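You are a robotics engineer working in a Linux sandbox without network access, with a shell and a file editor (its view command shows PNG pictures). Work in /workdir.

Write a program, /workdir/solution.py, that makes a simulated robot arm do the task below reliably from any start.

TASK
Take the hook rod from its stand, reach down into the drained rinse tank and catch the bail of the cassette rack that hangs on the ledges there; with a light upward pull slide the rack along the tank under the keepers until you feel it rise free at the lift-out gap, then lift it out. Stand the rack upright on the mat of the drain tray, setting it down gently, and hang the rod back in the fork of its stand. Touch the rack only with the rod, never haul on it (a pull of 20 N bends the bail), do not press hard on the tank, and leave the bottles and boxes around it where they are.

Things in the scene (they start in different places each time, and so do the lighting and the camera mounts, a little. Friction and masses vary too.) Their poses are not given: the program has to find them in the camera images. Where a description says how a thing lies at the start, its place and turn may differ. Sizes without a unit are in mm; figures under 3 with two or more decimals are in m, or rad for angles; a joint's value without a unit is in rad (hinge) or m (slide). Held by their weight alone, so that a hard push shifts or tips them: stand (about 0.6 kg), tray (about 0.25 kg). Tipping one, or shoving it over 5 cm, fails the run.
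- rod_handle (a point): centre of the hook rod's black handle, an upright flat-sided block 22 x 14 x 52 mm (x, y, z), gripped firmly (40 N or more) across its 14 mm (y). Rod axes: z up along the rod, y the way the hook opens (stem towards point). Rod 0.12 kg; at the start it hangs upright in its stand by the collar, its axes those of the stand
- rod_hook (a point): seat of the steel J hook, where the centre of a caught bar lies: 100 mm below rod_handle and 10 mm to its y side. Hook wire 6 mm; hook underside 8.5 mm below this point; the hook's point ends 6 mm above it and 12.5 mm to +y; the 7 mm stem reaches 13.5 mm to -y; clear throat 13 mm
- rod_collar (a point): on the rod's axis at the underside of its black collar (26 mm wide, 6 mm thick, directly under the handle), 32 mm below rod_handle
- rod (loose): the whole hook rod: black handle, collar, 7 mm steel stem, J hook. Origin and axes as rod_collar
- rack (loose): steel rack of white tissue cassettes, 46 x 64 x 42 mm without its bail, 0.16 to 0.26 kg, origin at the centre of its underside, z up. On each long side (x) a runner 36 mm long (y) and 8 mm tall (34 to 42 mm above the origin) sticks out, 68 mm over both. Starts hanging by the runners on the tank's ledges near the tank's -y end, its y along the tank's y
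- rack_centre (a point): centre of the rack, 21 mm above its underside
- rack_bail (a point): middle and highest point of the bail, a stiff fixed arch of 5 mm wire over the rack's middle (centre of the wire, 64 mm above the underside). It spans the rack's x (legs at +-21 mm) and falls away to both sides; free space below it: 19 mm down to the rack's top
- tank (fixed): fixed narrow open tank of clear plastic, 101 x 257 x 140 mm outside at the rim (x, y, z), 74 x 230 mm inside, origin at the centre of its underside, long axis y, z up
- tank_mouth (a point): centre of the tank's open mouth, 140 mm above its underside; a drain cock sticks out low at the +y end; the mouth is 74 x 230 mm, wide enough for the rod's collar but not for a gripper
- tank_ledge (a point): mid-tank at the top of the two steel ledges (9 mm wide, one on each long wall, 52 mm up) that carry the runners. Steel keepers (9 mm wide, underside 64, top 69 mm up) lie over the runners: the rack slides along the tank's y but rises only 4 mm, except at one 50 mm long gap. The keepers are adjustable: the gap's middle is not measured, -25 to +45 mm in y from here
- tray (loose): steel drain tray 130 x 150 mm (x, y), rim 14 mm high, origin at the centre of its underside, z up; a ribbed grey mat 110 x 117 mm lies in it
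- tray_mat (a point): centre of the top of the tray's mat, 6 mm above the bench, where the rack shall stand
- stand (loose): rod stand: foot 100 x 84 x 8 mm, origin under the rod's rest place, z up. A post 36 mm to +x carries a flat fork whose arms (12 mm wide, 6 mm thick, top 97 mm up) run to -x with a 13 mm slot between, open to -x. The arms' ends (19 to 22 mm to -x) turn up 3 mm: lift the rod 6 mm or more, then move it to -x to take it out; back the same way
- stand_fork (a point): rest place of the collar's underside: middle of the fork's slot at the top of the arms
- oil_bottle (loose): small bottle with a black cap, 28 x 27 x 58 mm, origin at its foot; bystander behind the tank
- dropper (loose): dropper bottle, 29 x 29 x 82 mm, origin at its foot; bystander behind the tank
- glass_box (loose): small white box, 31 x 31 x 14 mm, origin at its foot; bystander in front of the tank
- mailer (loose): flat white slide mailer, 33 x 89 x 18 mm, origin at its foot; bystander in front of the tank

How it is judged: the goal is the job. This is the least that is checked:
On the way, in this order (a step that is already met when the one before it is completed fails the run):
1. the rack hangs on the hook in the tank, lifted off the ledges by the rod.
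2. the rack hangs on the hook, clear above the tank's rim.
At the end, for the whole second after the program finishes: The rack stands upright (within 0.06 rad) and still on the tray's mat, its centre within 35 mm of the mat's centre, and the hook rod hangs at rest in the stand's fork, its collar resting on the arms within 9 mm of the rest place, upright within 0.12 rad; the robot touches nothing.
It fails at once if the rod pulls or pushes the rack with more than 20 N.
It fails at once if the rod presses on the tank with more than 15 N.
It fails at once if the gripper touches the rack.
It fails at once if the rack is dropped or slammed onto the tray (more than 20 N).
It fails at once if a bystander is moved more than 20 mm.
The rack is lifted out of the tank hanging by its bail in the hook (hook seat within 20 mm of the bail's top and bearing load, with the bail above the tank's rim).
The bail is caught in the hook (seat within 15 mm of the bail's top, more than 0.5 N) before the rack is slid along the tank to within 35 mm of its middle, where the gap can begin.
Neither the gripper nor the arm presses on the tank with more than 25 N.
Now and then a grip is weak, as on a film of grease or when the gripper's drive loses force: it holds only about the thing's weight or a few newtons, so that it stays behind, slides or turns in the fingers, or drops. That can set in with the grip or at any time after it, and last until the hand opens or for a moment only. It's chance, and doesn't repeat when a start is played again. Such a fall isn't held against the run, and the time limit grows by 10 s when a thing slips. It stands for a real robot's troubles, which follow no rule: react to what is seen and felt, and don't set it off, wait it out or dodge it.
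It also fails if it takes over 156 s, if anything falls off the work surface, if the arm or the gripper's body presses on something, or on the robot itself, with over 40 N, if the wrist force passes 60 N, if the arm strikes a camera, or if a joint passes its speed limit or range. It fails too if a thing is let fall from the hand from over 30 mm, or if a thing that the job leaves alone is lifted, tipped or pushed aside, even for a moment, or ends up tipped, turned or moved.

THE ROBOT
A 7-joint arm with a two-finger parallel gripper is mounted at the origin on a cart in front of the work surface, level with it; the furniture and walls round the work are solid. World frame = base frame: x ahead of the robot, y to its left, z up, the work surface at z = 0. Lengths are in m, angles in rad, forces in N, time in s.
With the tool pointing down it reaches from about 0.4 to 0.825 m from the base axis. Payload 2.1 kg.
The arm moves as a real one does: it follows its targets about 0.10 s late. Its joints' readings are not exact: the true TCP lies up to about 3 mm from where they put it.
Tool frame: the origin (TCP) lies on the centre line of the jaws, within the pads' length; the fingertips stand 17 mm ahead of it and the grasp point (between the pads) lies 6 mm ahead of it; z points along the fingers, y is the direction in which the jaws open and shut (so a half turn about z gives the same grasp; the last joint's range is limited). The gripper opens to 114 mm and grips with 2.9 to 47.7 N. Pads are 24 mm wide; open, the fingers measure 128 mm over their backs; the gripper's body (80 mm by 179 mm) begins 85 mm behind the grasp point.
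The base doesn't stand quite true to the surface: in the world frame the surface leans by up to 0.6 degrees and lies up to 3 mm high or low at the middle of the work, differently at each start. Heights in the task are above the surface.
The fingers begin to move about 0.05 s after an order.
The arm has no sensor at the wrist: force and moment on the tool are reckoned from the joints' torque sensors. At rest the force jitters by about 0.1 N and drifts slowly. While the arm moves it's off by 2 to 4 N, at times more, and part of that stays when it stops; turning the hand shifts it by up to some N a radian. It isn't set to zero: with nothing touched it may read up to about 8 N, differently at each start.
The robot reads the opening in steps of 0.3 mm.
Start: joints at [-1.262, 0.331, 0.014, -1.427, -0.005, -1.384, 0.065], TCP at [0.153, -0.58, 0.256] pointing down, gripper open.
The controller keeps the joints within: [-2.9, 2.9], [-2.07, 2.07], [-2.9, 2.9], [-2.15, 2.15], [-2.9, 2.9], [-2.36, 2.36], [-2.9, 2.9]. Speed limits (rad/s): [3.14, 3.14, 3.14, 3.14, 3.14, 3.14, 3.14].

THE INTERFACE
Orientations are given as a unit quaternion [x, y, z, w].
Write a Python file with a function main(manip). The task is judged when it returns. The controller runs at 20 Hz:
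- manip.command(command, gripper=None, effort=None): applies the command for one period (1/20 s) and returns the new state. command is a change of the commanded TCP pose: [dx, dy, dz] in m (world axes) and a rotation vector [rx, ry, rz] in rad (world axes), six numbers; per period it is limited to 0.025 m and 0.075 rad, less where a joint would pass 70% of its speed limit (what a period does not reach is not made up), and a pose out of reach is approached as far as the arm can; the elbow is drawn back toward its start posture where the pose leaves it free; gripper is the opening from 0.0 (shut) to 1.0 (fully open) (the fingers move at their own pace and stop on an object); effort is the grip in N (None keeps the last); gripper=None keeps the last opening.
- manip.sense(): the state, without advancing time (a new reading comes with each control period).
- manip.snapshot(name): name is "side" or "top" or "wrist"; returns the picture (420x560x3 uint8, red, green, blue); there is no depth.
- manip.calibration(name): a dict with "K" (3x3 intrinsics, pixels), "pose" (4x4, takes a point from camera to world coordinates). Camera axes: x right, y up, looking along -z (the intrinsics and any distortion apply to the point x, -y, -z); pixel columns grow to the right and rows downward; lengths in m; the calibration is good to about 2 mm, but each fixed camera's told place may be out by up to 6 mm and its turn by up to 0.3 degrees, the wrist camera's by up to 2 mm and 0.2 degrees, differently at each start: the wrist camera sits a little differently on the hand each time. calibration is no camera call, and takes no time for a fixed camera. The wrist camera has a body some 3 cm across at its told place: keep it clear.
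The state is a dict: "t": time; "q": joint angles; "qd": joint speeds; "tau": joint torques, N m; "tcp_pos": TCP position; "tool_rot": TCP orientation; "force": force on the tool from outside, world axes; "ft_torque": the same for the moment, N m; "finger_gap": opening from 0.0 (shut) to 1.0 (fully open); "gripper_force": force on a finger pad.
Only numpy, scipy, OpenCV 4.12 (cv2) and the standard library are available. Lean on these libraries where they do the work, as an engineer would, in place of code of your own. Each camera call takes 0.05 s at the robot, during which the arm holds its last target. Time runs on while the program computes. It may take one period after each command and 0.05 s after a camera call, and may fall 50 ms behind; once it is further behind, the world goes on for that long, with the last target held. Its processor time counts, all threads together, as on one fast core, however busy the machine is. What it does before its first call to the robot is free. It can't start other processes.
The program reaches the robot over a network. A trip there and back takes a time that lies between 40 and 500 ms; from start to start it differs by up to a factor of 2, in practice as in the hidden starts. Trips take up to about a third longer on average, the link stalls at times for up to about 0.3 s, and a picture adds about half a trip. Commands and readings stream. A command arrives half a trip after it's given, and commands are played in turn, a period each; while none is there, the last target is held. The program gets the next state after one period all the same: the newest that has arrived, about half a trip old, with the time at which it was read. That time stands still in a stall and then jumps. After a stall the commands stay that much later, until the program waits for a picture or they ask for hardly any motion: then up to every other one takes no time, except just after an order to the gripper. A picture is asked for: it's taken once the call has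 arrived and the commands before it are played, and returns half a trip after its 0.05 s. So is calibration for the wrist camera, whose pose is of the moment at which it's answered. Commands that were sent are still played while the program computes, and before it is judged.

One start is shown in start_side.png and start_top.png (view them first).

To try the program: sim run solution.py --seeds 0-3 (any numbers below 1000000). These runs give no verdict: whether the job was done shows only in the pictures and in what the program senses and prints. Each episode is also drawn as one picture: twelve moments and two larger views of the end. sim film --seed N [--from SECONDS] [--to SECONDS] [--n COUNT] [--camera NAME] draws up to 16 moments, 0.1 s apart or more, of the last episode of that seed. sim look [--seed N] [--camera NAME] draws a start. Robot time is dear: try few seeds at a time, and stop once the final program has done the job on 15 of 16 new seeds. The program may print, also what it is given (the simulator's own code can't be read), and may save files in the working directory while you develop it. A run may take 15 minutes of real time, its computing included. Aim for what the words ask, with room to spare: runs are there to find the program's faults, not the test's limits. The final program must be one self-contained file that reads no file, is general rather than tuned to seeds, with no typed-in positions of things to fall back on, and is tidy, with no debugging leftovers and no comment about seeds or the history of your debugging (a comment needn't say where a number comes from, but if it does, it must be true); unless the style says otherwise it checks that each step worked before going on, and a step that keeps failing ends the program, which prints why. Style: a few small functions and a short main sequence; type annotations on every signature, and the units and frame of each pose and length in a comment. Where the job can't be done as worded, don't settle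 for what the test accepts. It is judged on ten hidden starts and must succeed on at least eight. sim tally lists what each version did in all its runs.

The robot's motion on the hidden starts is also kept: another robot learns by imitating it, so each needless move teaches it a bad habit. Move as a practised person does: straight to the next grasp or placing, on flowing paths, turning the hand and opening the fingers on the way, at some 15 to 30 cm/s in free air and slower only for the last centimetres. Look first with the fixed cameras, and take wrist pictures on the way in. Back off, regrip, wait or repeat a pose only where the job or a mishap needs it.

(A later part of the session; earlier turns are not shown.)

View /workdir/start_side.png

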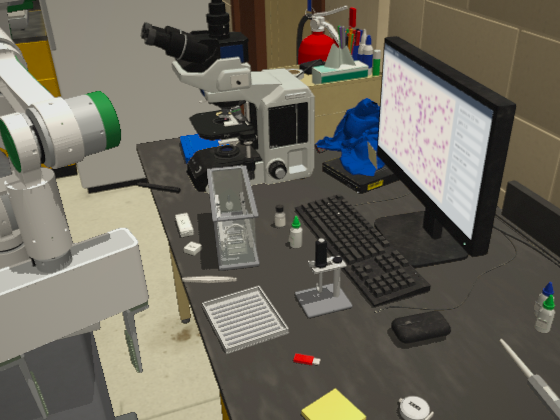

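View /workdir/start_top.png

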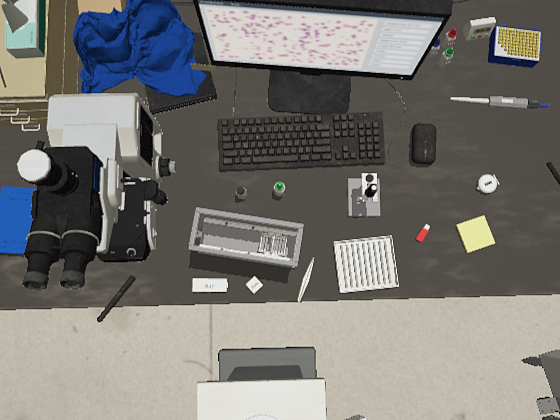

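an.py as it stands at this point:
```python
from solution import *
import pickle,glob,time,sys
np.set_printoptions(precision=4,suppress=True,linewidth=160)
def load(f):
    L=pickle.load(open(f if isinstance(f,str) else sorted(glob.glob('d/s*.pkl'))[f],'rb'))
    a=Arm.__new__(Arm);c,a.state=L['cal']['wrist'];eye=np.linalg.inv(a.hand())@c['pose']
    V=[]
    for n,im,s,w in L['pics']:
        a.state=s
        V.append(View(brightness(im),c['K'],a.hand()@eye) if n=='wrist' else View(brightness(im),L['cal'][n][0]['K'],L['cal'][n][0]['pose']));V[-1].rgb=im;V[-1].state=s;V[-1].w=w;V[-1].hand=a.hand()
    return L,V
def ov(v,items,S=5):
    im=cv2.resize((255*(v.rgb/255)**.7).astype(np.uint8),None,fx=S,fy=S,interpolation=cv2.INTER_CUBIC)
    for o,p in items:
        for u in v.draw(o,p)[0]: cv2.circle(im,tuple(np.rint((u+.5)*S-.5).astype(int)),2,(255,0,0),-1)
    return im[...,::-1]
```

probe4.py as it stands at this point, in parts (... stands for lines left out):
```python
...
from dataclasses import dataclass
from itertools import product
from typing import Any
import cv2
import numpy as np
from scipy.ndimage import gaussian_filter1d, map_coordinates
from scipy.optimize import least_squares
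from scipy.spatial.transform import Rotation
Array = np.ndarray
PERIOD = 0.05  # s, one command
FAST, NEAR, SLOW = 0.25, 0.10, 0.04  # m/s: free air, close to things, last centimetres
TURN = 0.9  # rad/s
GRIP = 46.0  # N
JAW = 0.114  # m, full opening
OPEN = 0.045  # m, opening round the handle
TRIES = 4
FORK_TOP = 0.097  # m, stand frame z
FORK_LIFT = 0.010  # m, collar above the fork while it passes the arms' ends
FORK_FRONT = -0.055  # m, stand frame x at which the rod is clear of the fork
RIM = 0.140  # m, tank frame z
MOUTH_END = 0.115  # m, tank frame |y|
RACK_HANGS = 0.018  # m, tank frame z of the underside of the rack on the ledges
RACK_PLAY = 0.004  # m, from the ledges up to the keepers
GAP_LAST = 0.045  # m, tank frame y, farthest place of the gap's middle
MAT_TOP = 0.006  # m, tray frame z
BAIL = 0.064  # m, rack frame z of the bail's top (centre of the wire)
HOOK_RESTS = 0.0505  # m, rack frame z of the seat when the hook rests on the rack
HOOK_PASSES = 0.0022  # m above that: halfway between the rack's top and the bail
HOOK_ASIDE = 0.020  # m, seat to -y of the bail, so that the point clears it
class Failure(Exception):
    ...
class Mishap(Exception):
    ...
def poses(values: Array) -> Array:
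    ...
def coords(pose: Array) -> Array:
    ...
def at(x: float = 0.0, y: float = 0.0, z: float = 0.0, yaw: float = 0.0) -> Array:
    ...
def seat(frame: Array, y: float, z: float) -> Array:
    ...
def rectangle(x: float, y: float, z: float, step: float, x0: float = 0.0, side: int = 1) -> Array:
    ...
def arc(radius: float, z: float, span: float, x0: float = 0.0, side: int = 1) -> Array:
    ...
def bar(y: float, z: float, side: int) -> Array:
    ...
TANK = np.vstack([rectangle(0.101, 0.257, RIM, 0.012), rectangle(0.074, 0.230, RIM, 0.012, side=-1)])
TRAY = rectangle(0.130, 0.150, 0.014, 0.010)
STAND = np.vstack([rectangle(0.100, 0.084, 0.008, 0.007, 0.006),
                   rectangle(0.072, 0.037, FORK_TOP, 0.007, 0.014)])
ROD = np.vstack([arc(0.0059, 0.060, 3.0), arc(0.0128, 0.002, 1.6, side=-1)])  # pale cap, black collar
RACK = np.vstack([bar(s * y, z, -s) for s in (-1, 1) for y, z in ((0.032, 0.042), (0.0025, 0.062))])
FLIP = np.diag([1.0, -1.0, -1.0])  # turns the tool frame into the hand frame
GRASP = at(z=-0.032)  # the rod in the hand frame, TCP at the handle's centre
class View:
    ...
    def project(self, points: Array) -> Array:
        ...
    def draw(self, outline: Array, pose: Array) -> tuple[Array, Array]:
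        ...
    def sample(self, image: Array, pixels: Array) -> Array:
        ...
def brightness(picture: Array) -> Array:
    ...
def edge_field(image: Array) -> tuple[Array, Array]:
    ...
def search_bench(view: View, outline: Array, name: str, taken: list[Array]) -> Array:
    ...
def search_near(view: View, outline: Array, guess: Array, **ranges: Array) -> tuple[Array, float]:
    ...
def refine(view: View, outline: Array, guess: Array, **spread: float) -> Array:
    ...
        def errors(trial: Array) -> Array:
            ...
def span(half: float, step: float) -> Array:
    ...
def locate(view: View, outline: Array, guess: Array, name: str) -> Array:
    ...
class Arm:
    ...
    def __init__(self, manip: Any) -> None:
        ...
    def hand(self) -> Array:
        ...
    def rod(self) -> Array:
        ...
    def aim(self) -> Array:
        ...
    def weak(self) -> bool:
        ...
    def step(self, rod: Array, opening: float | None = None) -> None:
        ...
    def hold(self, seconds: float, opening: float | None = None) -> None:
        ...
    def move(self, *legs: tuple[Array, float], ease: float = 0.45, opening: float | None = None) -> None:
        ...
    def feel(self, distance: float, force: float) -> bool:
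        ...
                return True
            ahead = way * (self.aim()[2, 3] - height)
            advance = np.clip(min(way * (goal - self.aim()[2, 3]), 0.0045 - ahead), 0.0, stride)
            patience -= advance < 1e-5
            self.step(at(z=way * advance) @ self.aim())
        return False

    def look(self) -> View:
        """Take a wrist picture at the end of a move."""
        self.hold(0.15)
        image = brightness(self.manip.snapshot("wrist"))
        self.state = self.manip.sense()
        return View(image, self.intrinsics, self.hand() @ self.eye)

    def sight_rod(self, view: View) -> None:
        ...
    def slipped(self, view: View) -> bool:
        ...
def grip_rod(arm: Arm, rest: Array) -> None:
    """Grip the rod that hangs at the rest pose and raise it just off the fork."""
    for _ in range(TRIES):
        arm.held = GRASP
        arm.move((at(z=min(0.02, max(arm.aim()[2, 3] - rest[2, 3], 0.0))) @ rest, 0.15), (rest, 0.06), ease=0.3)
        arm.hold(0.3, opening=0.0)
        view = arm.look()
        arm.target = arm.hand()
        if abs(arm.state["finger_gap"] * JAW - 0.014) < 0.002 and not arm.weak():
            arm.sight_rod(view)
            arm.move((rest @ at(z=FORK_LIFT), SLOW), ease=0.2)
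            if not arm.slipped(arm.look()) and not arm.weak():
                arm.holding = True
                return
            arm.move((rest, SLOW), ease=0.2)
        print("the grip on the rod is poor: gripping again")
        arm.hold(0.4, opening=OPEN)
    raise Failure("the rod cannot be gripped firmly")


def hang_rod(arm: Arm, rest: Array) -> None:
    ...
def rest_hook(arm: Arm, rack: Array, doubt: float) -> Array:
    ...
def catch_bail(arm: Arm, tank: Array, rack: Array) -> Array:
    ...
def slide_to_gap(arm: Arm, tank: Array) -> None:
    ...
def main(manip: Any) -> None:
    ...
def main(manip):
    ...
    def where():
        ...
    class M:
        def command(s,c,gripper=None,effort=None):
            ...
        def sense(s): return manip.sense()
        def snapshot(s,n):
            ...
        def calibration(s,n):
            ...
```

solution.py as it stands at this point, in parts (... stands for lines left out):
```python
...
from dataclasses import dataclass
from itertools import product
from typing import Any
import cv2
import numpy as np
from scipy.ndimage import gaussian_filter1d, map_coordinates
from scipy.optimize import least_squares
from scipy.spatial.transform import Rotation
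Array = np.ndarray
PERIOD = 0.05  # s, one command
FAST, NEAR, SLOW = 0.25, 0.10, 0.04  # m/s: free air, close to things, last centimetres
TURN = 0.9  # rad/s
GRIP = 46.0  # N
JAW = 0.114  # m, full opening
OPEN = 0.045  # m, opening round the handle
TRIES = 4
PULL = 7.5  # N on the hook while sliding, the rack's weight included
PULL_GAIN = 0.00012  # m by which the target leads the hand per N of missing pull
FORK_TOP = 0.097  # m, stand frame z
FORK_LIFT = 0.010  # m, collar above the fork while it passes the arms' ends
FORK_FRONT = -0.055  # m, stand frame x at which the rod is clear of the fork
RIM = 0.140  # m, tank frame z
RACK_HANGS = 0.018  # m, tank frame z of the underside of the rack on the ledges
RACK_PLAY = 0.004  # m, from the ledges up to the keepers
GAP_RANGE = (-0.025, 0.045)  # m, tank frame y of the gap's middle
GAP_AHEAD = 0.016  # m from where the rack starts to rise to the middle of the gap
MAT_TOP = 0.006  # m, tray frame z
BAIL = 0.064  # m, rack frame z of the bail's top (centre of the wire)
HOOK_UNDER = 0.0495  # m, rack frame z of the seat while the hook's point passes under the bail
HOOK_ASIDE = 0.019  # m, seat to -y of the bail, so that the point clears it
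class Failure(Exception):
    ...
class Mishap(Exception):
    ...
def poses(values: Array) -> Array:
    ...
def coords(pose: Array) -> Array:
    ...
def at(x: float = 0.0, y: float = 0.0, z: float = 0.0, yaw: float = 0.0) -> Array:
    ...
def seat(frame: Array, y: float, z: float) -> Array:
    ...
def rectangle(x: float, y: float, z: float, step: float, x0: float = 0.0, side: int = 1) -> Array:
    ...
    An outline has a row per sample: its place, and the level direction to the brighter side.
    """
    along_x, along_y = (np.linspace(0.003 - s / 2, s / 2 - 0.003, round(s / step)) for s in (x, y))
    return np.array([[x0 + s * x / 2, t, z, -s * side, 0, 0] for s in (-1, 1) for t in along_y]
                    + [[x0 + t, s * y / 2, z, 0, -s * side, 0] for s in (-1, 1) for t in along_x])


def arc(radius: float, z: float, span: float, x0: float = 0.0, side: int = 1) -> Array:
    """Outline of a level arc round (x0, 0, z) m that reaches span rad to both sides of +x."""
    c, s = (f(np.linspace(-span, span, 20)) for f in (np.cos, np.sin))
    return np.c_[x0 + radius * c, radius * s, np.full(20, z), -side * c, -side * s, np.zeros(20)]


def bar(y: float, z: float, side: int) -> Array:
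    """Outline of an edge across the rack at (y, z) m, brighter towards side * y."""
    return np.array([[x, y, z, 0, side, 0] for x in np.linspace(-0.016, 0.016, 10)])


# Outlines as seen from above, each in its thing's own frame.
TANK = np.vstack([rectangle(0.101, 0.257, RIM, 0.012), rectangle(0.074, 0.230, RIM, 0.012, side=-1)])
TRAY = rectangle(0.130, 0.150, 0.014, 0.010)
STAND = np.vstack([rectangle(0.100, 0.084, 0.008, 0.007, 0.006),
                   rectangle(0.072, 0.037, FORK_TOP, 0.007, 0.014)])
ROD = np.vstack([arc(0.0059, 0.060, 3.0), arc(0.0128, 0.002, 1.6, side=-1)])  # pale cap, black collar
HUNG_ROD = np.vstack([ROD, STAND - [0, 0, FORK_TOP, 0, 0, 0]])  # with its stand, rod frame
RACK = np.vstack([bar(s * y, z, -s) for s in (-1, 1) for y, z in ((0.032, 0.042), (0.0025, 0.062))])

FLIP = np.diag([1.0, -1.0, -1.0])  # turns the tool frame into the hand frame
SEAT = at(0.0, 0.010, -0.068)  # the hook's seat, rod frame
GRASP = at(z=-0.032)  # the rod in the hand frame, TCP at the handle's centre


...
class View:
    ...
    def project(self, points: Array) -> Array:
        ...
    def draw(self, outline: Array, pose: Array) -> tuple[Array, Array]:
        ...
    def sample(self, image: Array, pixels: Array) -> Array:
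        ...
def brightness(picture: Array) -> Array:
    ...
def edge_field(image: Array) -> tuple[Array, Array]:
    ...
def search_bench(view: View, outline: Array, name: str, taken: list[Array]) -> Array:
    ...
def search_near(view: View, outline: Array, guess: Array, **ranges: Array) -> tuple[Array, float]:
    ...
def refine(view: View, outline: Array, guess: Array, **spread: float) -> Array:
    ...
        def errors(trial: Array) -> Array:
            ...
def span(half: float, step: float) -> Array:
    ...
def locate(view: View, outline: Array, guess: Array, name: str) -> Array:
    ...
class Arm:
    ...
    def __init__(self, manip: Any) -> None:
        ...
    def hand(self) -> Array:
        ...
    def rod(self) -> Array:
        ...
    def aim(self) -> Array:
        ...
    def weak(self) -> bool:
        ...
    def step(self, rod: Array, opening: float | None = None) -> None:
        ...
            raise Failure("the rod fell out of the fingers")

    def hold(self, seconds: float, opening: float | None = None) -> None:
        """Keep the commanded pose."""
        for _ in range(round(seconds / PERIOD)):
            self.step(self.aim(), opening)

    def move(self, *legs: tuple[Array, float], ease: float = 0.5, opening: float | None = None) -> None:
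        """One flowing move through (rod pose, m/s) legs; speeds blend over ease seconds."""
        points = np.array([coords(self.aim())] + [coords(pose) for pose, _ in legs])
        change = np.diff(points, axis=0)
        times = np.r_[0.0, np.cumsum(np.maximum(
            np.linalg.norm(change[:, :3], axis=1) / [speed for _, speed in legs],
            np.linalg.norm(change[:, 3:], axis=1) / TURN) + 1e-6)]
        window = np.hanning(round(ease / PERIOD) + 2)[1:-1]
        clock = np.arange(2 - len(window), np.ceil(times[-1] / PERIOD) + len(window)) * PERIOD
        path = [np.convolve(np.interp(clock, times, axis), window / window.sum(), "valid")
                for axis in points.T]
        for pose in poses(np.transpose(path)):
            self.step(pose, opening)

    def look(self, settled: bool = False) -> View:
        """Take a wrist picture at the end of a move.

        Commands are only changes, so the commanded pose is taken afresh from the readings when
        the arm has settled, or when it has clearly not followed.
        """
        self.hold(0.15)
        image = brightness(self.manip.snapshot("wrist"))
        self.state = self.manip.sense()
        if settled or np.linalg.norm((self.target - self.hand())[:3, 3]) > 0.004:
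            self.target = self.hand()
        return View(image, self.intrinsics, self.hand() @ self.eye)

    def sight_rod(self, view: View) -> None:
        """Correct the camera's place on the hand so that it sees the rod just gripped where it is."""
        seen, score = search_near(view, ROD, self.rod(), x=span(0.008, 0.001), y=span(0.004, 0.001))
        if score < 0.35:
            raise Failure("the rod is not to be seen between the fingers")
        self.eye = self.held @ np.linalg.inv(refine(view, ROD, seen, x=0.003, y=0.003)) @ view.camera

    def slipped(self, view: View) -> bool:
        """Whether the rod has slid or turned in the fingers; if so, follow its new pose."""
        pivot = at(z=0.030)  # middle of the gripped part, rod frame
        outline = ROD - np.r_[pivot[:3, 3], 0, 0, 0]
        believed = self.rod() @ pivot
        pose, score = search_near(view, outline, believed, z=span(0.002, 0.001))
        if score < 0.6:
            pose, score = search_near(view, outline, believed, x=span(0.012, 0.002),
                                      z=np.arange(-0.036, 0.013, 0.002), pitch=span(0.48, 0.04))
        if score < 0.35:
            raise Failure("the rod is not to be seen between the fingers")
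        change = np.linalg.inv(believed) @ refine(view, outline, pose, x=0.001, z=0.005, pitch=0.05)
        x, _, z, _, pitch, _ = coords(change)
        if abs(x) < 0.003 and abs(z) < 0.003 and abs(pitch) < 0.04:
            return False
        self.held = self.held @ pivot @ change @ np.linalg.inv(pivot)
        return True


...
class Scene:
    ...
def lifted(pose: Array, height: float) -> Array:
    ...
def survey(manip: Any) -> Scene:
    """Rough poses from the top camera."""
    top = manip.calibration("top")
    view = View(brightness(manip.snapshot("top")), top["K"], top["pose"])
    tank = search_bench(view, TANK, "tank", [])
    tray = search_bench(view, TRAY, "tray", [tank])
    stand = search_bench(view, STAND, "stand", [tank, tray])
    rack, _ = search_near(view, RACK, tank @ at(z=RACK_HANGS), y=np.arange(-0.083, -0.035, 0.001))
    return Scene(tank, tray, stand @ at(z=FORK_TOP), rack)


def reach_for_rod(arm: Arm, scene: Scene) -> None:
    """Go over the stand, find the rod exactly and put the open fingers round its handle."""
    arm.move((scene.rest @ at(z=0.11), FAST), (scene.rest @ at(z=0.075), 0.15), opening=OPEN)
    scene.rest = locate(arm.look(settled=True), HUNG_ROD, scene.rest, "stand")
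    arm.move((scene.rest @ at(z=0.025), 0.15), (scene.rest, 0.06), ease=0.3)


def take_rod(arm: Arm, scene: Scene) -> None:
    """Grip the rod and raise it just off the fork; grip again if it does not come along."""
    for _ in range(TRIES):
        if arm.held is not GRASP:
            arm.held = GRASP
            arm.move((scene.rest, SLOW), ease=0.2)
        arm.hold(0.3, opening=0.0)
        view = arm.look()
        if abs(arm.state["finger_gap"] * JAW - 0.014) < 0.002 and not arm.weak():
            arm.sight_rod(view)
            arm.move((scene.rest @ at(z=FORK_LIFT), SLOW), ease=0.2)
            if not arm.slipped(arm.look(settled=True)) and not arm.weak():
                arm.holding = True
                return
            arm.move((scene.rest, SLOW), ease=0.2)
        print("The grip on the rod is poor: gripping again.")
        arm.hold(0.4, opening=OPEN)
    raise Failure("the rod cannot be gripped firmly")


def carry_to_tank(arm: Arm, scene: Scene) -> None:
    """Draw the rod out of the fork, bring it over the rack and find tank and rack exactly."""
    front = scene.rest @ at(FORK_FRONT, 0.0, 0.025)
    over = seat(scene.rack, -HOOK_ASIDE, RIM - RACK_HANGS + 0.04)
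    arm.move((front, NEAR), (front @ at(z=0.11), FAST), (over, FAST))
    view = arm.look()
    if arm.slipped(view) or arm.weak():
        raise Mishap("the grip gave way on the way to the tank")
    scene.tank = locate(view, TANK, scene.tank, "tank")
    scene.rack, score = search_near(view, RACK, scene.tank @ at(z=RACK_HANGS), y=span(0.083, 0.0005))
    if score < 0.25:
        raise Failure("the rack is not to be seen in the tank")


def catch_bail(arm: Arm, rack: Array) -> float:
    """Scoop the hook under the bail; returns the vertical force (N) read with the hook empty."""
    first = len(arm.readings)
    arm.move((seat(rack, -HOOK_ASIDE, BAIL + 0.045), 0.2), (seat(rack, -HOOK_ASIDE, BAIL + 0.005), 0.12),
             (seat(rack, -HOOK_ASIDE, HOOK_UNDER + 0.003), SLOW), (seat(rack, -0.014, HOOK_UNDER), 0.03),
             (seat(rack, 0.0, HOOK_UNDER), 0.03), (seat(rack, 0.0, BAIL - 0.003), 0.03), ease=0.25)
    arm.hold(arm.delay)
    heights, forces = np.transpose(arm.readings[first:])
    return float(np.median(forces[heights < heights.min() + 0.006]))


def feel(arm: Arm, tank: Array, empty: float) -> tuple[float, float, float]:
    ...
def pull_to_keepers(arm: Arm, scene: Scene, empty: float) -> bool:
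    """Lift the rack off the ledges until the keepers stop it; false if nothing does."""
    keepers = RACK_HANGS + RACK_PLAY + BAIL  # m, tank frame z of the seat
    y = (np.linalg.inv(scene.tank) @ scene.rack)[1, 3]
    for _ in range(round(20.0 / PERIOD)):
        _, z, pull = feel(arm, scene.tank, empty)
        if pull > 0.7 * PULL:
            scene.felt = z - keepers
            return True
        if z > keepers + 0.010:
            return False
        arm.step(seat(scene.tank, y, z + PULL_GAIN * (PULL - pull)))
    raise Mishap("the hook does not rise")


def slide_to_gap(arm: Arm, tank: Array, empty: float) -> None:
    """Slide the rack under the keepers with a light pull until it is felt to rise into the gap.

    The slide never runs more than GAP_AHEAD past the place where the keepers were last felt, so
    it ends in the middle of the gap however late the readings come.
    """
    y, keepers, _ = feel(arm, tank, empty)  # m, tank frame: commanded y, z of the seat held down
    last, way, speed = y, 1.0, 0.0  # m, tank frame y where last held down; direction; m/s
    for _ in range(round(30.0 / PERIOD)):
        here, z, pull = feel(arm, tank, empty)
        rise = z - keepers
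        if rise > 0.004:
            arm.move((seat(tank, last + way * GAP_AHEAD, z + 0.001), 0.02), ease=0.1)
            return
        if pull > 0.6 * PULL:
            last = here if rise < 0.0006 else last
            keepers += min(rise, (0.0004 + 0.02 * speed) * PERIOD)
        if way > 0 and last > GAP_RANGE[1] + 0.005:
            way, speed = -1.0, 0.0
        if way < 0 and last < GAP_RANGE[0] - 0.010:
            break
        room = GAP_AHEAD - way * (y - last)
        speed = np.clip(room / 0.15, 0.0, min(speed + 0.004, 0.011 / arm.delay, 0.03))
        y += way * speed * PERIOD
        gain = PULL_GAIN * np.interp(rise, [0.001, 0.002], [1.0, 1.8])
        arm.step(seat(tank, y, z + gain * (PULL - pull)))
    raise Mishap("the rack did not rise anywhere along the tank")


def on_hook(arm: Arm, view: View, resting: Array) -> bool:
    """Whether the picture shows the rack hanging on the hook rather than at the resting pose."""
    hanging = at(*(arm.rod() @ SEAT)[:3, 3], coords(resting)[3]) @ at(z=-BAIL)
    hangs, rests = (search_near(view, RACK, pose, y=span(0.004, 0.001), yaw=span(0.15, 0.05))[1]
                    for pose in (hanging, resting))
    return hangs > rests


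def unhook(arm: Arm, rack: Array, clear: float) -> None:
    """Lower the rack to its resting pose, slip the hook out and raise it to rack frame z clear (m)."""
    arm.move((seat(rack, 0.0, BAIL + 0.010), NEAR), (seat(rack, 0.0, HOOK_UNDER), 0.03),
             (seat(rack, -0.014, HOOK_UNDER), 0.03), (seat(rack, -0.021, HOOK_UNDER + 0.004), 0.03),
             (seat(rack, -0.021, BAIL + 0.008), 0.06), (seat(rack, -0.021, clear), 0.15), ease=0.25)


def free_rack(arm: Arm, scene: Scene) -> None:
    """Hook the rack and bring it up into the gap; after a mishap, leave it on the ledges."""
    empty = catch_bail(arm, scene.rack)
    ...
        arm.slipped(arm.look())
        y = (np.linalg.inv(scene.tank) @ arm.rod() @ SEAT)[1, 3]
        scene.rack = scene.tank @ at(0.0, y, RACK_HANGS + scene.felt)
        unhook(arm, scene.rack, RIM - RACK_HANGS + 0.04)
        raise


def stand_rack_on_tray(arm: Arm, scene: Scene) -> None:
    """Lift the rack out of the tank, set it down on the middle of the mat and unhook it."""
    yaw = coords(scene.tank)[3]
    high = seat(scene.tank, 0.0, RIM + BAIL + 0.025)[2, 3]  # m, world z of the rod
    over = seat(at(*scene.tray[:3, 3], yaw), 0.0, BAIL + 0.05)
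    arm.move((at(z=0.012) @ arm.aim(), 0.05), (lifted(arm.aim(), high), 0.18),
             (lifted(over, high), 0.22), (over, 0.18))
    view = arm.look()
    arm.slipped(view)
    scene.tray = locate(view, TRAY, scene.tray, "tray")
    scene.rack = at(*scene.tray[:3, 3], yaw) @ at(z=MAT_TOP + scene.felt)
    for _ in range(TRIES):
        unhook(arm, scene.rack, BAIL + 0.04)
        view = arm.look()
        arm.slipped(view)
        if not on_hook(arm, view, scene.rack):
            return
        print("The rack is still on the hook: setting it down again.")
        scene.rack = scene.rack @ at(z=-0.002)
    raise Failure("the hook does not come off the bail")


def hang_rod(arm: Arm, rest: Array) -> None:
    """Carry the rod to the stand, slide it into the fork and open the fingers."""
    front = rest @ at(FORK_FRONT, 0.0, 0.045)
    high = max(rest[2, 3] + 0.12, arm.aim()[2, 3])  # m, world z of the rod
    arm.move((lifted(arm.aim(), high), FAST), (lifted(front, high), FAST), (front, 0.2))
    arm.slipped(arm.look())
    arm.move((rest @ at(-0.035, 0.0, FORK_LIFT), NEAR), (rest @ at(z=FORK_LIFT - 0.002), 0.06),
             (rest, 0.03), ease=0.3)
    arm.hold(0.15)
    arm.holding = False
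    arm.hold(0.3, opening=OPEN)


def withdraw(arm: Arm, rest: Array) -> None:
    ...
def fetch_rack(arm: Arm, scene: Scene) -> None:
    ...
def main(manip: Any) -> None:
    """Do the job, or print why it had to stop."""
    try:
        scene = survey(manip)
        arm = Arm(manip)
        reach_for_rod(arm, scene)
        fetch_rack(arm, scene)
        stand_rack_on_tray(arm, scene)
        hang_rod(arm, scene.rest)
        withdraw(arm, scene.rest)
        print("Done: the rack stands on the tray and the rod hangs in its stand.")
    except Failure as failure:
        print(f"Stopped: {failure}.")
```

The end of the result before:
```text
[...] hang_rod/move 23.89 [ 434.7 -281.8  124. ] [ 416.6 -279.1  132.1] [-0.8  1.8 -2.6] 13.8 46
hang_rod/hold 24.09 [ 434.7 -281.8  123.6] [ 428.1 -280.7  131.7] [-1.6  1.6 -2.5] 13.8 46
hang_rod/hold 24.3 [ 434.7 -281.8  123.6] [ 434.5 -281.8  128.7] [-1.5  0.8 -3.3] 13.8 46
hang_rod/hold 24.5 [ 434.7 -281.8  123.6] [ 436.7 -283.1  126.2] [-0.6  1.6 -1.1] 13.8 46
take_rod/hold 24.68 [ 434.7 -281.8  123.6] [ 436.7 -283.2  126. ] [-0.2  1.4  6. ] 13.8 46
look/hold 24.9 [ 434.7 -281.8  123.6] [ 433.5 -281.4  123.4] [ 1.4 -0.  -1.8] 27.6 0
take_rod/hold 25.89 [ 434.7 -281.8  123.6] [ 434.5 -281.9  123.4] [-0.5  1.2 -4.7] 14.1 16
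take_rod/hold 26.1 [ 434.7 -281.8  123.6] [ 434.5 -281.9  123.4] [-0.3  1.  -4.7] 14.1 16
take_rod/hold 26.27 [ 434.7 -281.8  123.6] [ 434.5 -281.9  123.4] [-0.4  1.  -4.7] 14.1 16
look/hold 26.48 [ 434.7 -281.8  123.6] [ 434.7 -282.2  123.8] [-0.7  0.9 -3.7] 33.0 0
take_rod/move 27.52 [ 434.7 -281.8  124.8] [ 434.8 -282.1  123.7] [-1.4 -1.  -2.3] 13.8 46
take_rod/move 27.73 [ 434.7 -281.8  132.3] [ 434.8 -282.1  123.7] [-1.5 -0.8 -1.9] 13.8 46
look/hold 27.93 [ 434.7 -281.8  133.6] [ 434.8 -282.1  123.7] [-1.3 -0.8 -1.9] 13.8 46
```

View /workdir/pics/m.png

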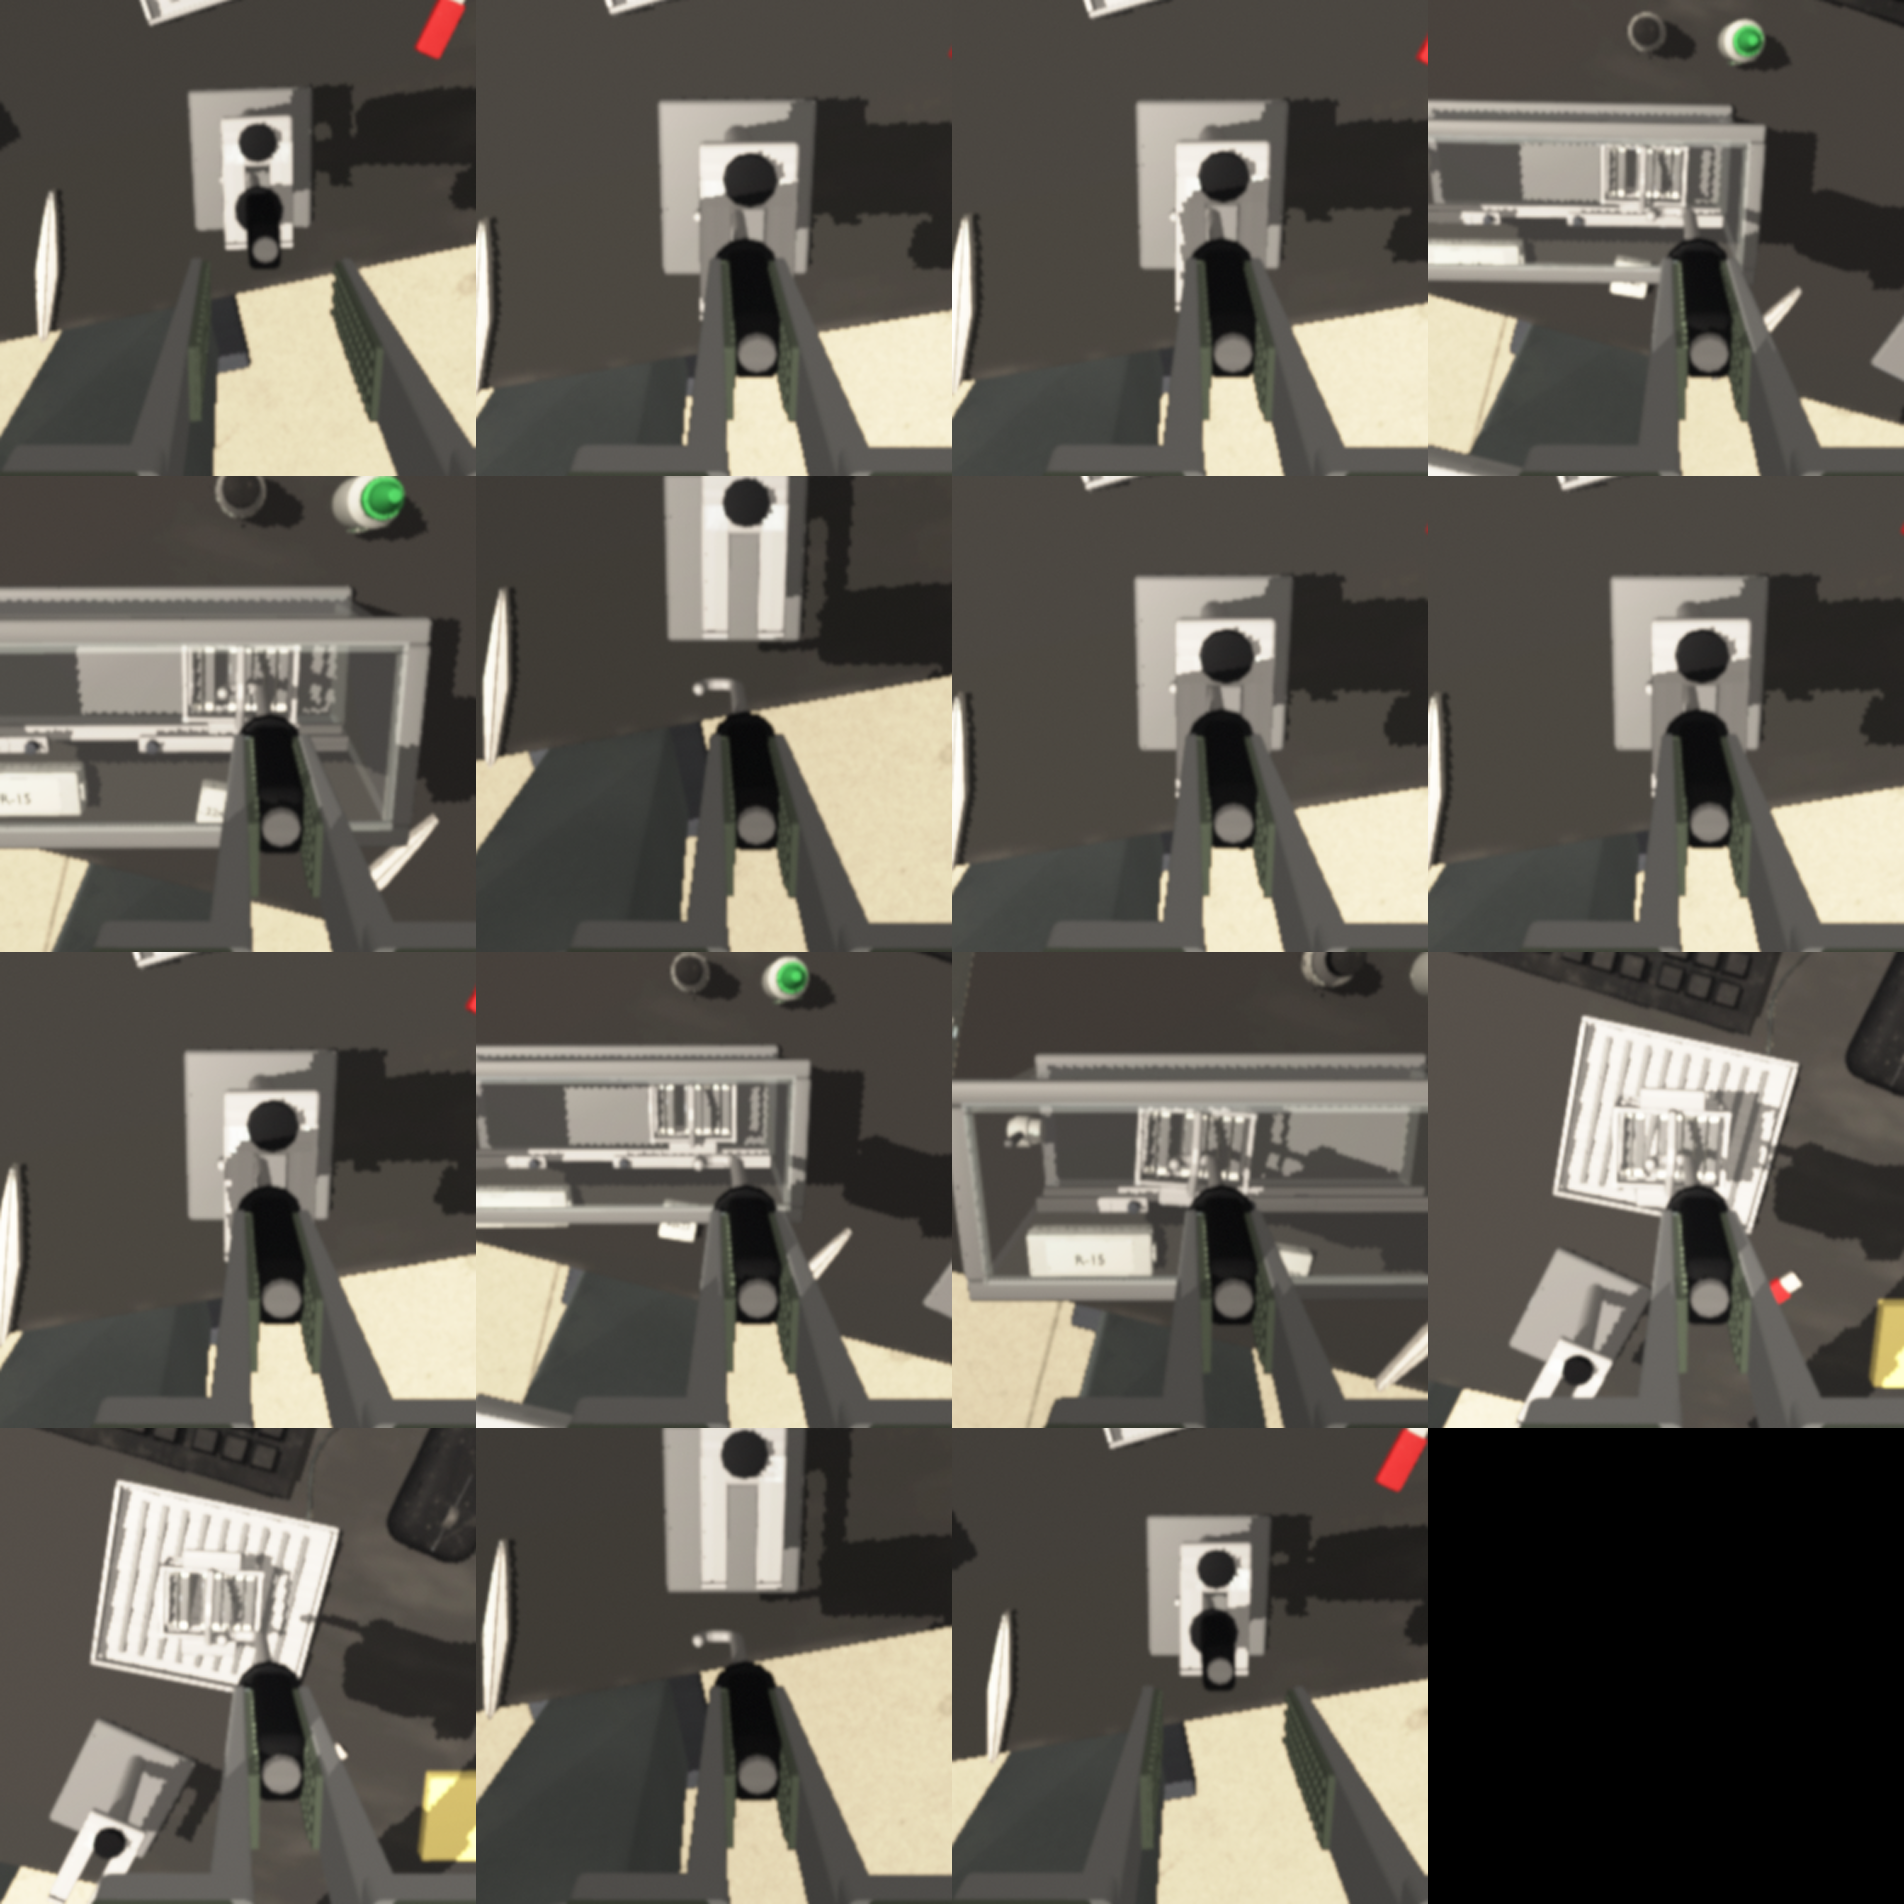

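```bash
cd /workdir; python3 - <<'E'
s=open('solution.py').read()
def R(a,b):
    global s
    assert a in s,a
    s=s.replace(a,b)
R('''def arc(radius: float, z: float, span: float, x0: float = 0.0, side: int = 1) -> Array:
    """Outline of a level arc round (x0, 0, z) m that reaches span rad to both sides of +x."""
    c, s = (f(np.linspace(-span, span, 20)) for f in (np.cos, np.sin))
    return np.c_[x0 + radius * c, radius * s, np.full(20, z), -side * c, -side * s, np.zeros(20)]
''','''def arc(centre: tuple[float, float, float], radius: float, half: float, count: int, side: int = 1) -> Array:
    """Outline of a level arc (m) that reaches half (rad) to both sides of +x."""
    angles = np.linspace(-half, half, count)
    outward = np.c_[np.cos(angles), np.sin(angles), np.zeros(count)]
    return np.c_[centre + radius * outward, -side * outward]
''')
R("ROD = np.vstack([arc(0.0059, 0.060, 3.0), arc(0.0128, 0.002, 1.6, side=-1)])  # pale cap, black collar",
"""ROD = np.vstack([arc((0, 0, 0.060), 0.0059, 3.0, 20),  # pale cap on the handle
                 arc((0, 0, 0.002), 0.0128, 1.6, 20, side=-1)])  # black collar""")
R("RACK = np.vstack([bar(s * y, z, -s) for s in (-1, 1) for y, z in ((0.032, 0.042), (0.0025, 0.062))])",
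"""RACK = np.vstack([bar(s * y, z, -s) for s in (-1, 1) for y, z in ((0.032, 0.042), (0.0025, 0.062))]  # ends, bail
                 + [arc((x, y, 0.033), 0.0023, 2.6, 6) for x in (-0.0172, 0.0172)  # pale cassette corners
                    for y in (-0.0245, -0.0175, -0.0105, 0.0175, 0.0245)])""")
R("TRIES = 4","TRIES = 5")
R('''        self.hold(0.15)
        image = brightness(self.manip.snapshot("wrist"))
        self.state = self.manip.sense()
        if settled or np.linalg.norm((self.target - self.hand())[:3, 3]) > 0.004:
            self.target = self.hand()
''','''        self.hold(0.2)
        image = brightness(self.manip.snapshot("wrist"))
        self.state = self.manip.sense()
''')
R('''    def look(self, settled: bool = False) -> View:
        """Take a wrist picture at the end of a move.

        Commands are only changes, so the commanded pose is taken afresh from the readings when
        the arm has settled, or when it has clearly not followed.
        """
''','''    def look(self) -> View:
        """Take a wrist picture at the end of a move."""
''')
R("refine(view, ROD, seen, x=0.003, y=0.003)) @ view.camera","refine(view, ROD, seen, x=0.004, y=0.004, z=0.010)) @ view.camera")
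R("abs(x) < 0.003 and abs(z) < 0.003 and abs(pitch) < 0.04","abs(x) < 0.002 and abs(z) < 0.002 and abs(pitch) < 0.03")
R("ease: float = 0.5","ease: float = 0.8")
R('''    top = manip.calibration("top")
''','''    manip.command(np.zeros(6))  # the arm settles on its commanded pose meanwhile
    top = manip.calibration("top")
''')
R('''    rack, _ = search_near(view, RACK, tank @ at(z=RACK_HANGS), y=np.arange(-0.083, -0.035, 0.001))
    return Scene(tank, tray, stand @ at(z=FORK_TOP), rack)''','''    rack, _ = search_near(view, RACK, tank @ at(z=RACK_HANGS), y=np.arange(-0.070, -0.040, 0.001))
    return Scene(tank, tray, stand @ at(z=FORK_TOP), rack)''')
R("(scene.rest @ at(z=0.075), 0.15), opening=OPEN)","(scene.rest @ at(z=0.075), NEAR), opening=OPEN)")
R("arm.look(settled=True), HUNG_ROD","arm.look(), HUNG_ROD")
R("arm.move((scene.rest @ at(z=0.025), 0.15), (scene.rest, 0.06), ease=0.3)","arm.move((scene.rest @ at(z=0.02), 0.12), (scene.rest, 0.05), ease=0.5)")
R('''            if not arm.slipped(arm.look(settled=True)) and not arm.weak():
''','''            if not arm.slipped(arm.look()) and not arm.weak():
                arm.target[2, 3] = arm.hand()[2, 3]  # the pull in the tank needs this to be exact
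''')
R("arm.move((front, NEAR), (front @ at(z=0.11), FAST), (over, FAST))","arm.move((front, 0.08), (front @ at(z=0.12), 0.2), (over, FAST), ease=0.7)")
R('''scene.tank @ at(z=RACK_HANGS), y=span(0.083, 0.0005))
    if score < 0.25:''','''scene.tank @ at(z=RACK_HANGS),
                                    x=span(0.002, 0.001), y=span(0.083, 0.0005))
    if score < 0.25:''')
R("    scene.rack, score = search_near(view, RACK","    rack, score = search_near(view, RACK")
R('''                                    x=span(0.002, 0.001), y=span(0.083''','''                              x=span(0.002, 0.001), y=span(0.083''')
R('''        raise Failure("the rack is not to be seen in the tank")
''','''        raise Failure("the rack is not to be seen in the tank")
    scene.rack = scene.tank @ at(0.0, (np.linalg.inv(scene.tank) @ rack)[1, 3], RACK_HANGS)
''')
R('''BAIL + 0.045), 0.2), (seat(rack, -HOOK_ASIDE, BAIL + 0.005), 0.12),''','''BAIL + 0.045), 0.16), (seat(rack, -HOOK_ASIDE, BAIL + 0.012), 0.09),''')
R("(seat(rack, 0.0, BAIL - 0.003), 0.03), ease=0.25)","(seat(rack, 0.0, BAIL - 0.0015), 0.025), ease=0.4)")
R("        arm.step(seat(scene.tank, y, z + PULL_GAIN * (PULL - pull)))","""        gain = PULL_GAIN * np.interp(keepers - z, [0.0015, 0.003], [1.0, 1.6])
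        arm.step(seat(scene.tank, y, z + gain * (PULL - pull)))""")
R("rise > 0.004:","rise > 0.0032:")
R('''    hangs, rests = (search_near(view, RACK, pose, y=span(0.004, 0.001), yaw=span(0.15, 0.05))[1]
                    for pose in (hanging, resting))
    return hangs > rests''','''    hangs, rests = (search_near(view, RACK, pose, x=span(0.004, 0.001), y=span(0.004, 0.001),
                                yaw=span(0.12, 0.04))[1] for pose in (hanging, resting))
    return hangs > max(rests, 0.35)''')
R('''def unhook(arm: Arm, rack: Array, clear: float) -> None:
    """Lower the rack to its resting pose, slip the hook out and raise it to rack frame z clear (m)."""
    arm.move((seat(rack, 0.0, BAIL + 0.010), NEAR), (seat(rack, 0.0, HOOK_UNDER), 0.03),
''','''def unhook(arm: Arm, rack: Array, clear: float) -> None:
    """Lower the rack to its resting pose, slip the hook out and raise it to rack frame z clear (m)."""
    close = min((np.linalg.inv(rack) @ arm.aim() @ SEAT)[2, 3], BAIL + 0.012)  # m, rack frame z
    arm.move((seat(rack, 0.0, close), 0.08), (seat(rack, 0.0, HOOK_UNDER), 0.025),
''')
R("(seat(rack, -0.021, clear), 0.15), ease=0.25)","(seat(rack, -0.021, clear), 0.15), ease=0.4)")
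R("(lifted(over, high), 0.22), (over, 0.18))","(lifted(over, high), 0.22), (over, 0.15))")
R('''(rest, 0.03), ease=0.3)''','''(rest, 0.025), ease=0.4)''')
open('solution.py','w').write(s)
E
cat > t9.py <<'E'
from an import *
for f in sorted(glob.glob('d/s*.pkl'))[4:]:
    L,V=load(f);t0=search_bench(V[0],TANK,'',[]);tr=search_bench(V[0],TRAY,'',[t0])
    for v in [v for v in V if 'stand_rack_on_tray' in v.w][:2]:
        t=locate(v,TRAY,tr,'');yaw=coords(v.hand)[3]
        hang=at(*(v.hand@GRASP@SEAT)[:3,3],yaw)@at(z=-BAIL);rest=at(*t[:3,3],yaw)@at(z=MAT_TOP)
        print([round(search_near(v,RACK,p,x=span(.004,.001),y=span(.004,.001),yaw=span(.12,.04))[1],2) for p in (hang,rest)],end=' ')
    print()
E
python3 t9.py
```

```text
[0.14, 0.19] [0.15, 0.29] 
[0.35, 0.23] [0.18, 0.47] 
[0.44, 0.19] [0.17, 0.44] 
[0.25, 0.15] [0.08, 0.33]
```

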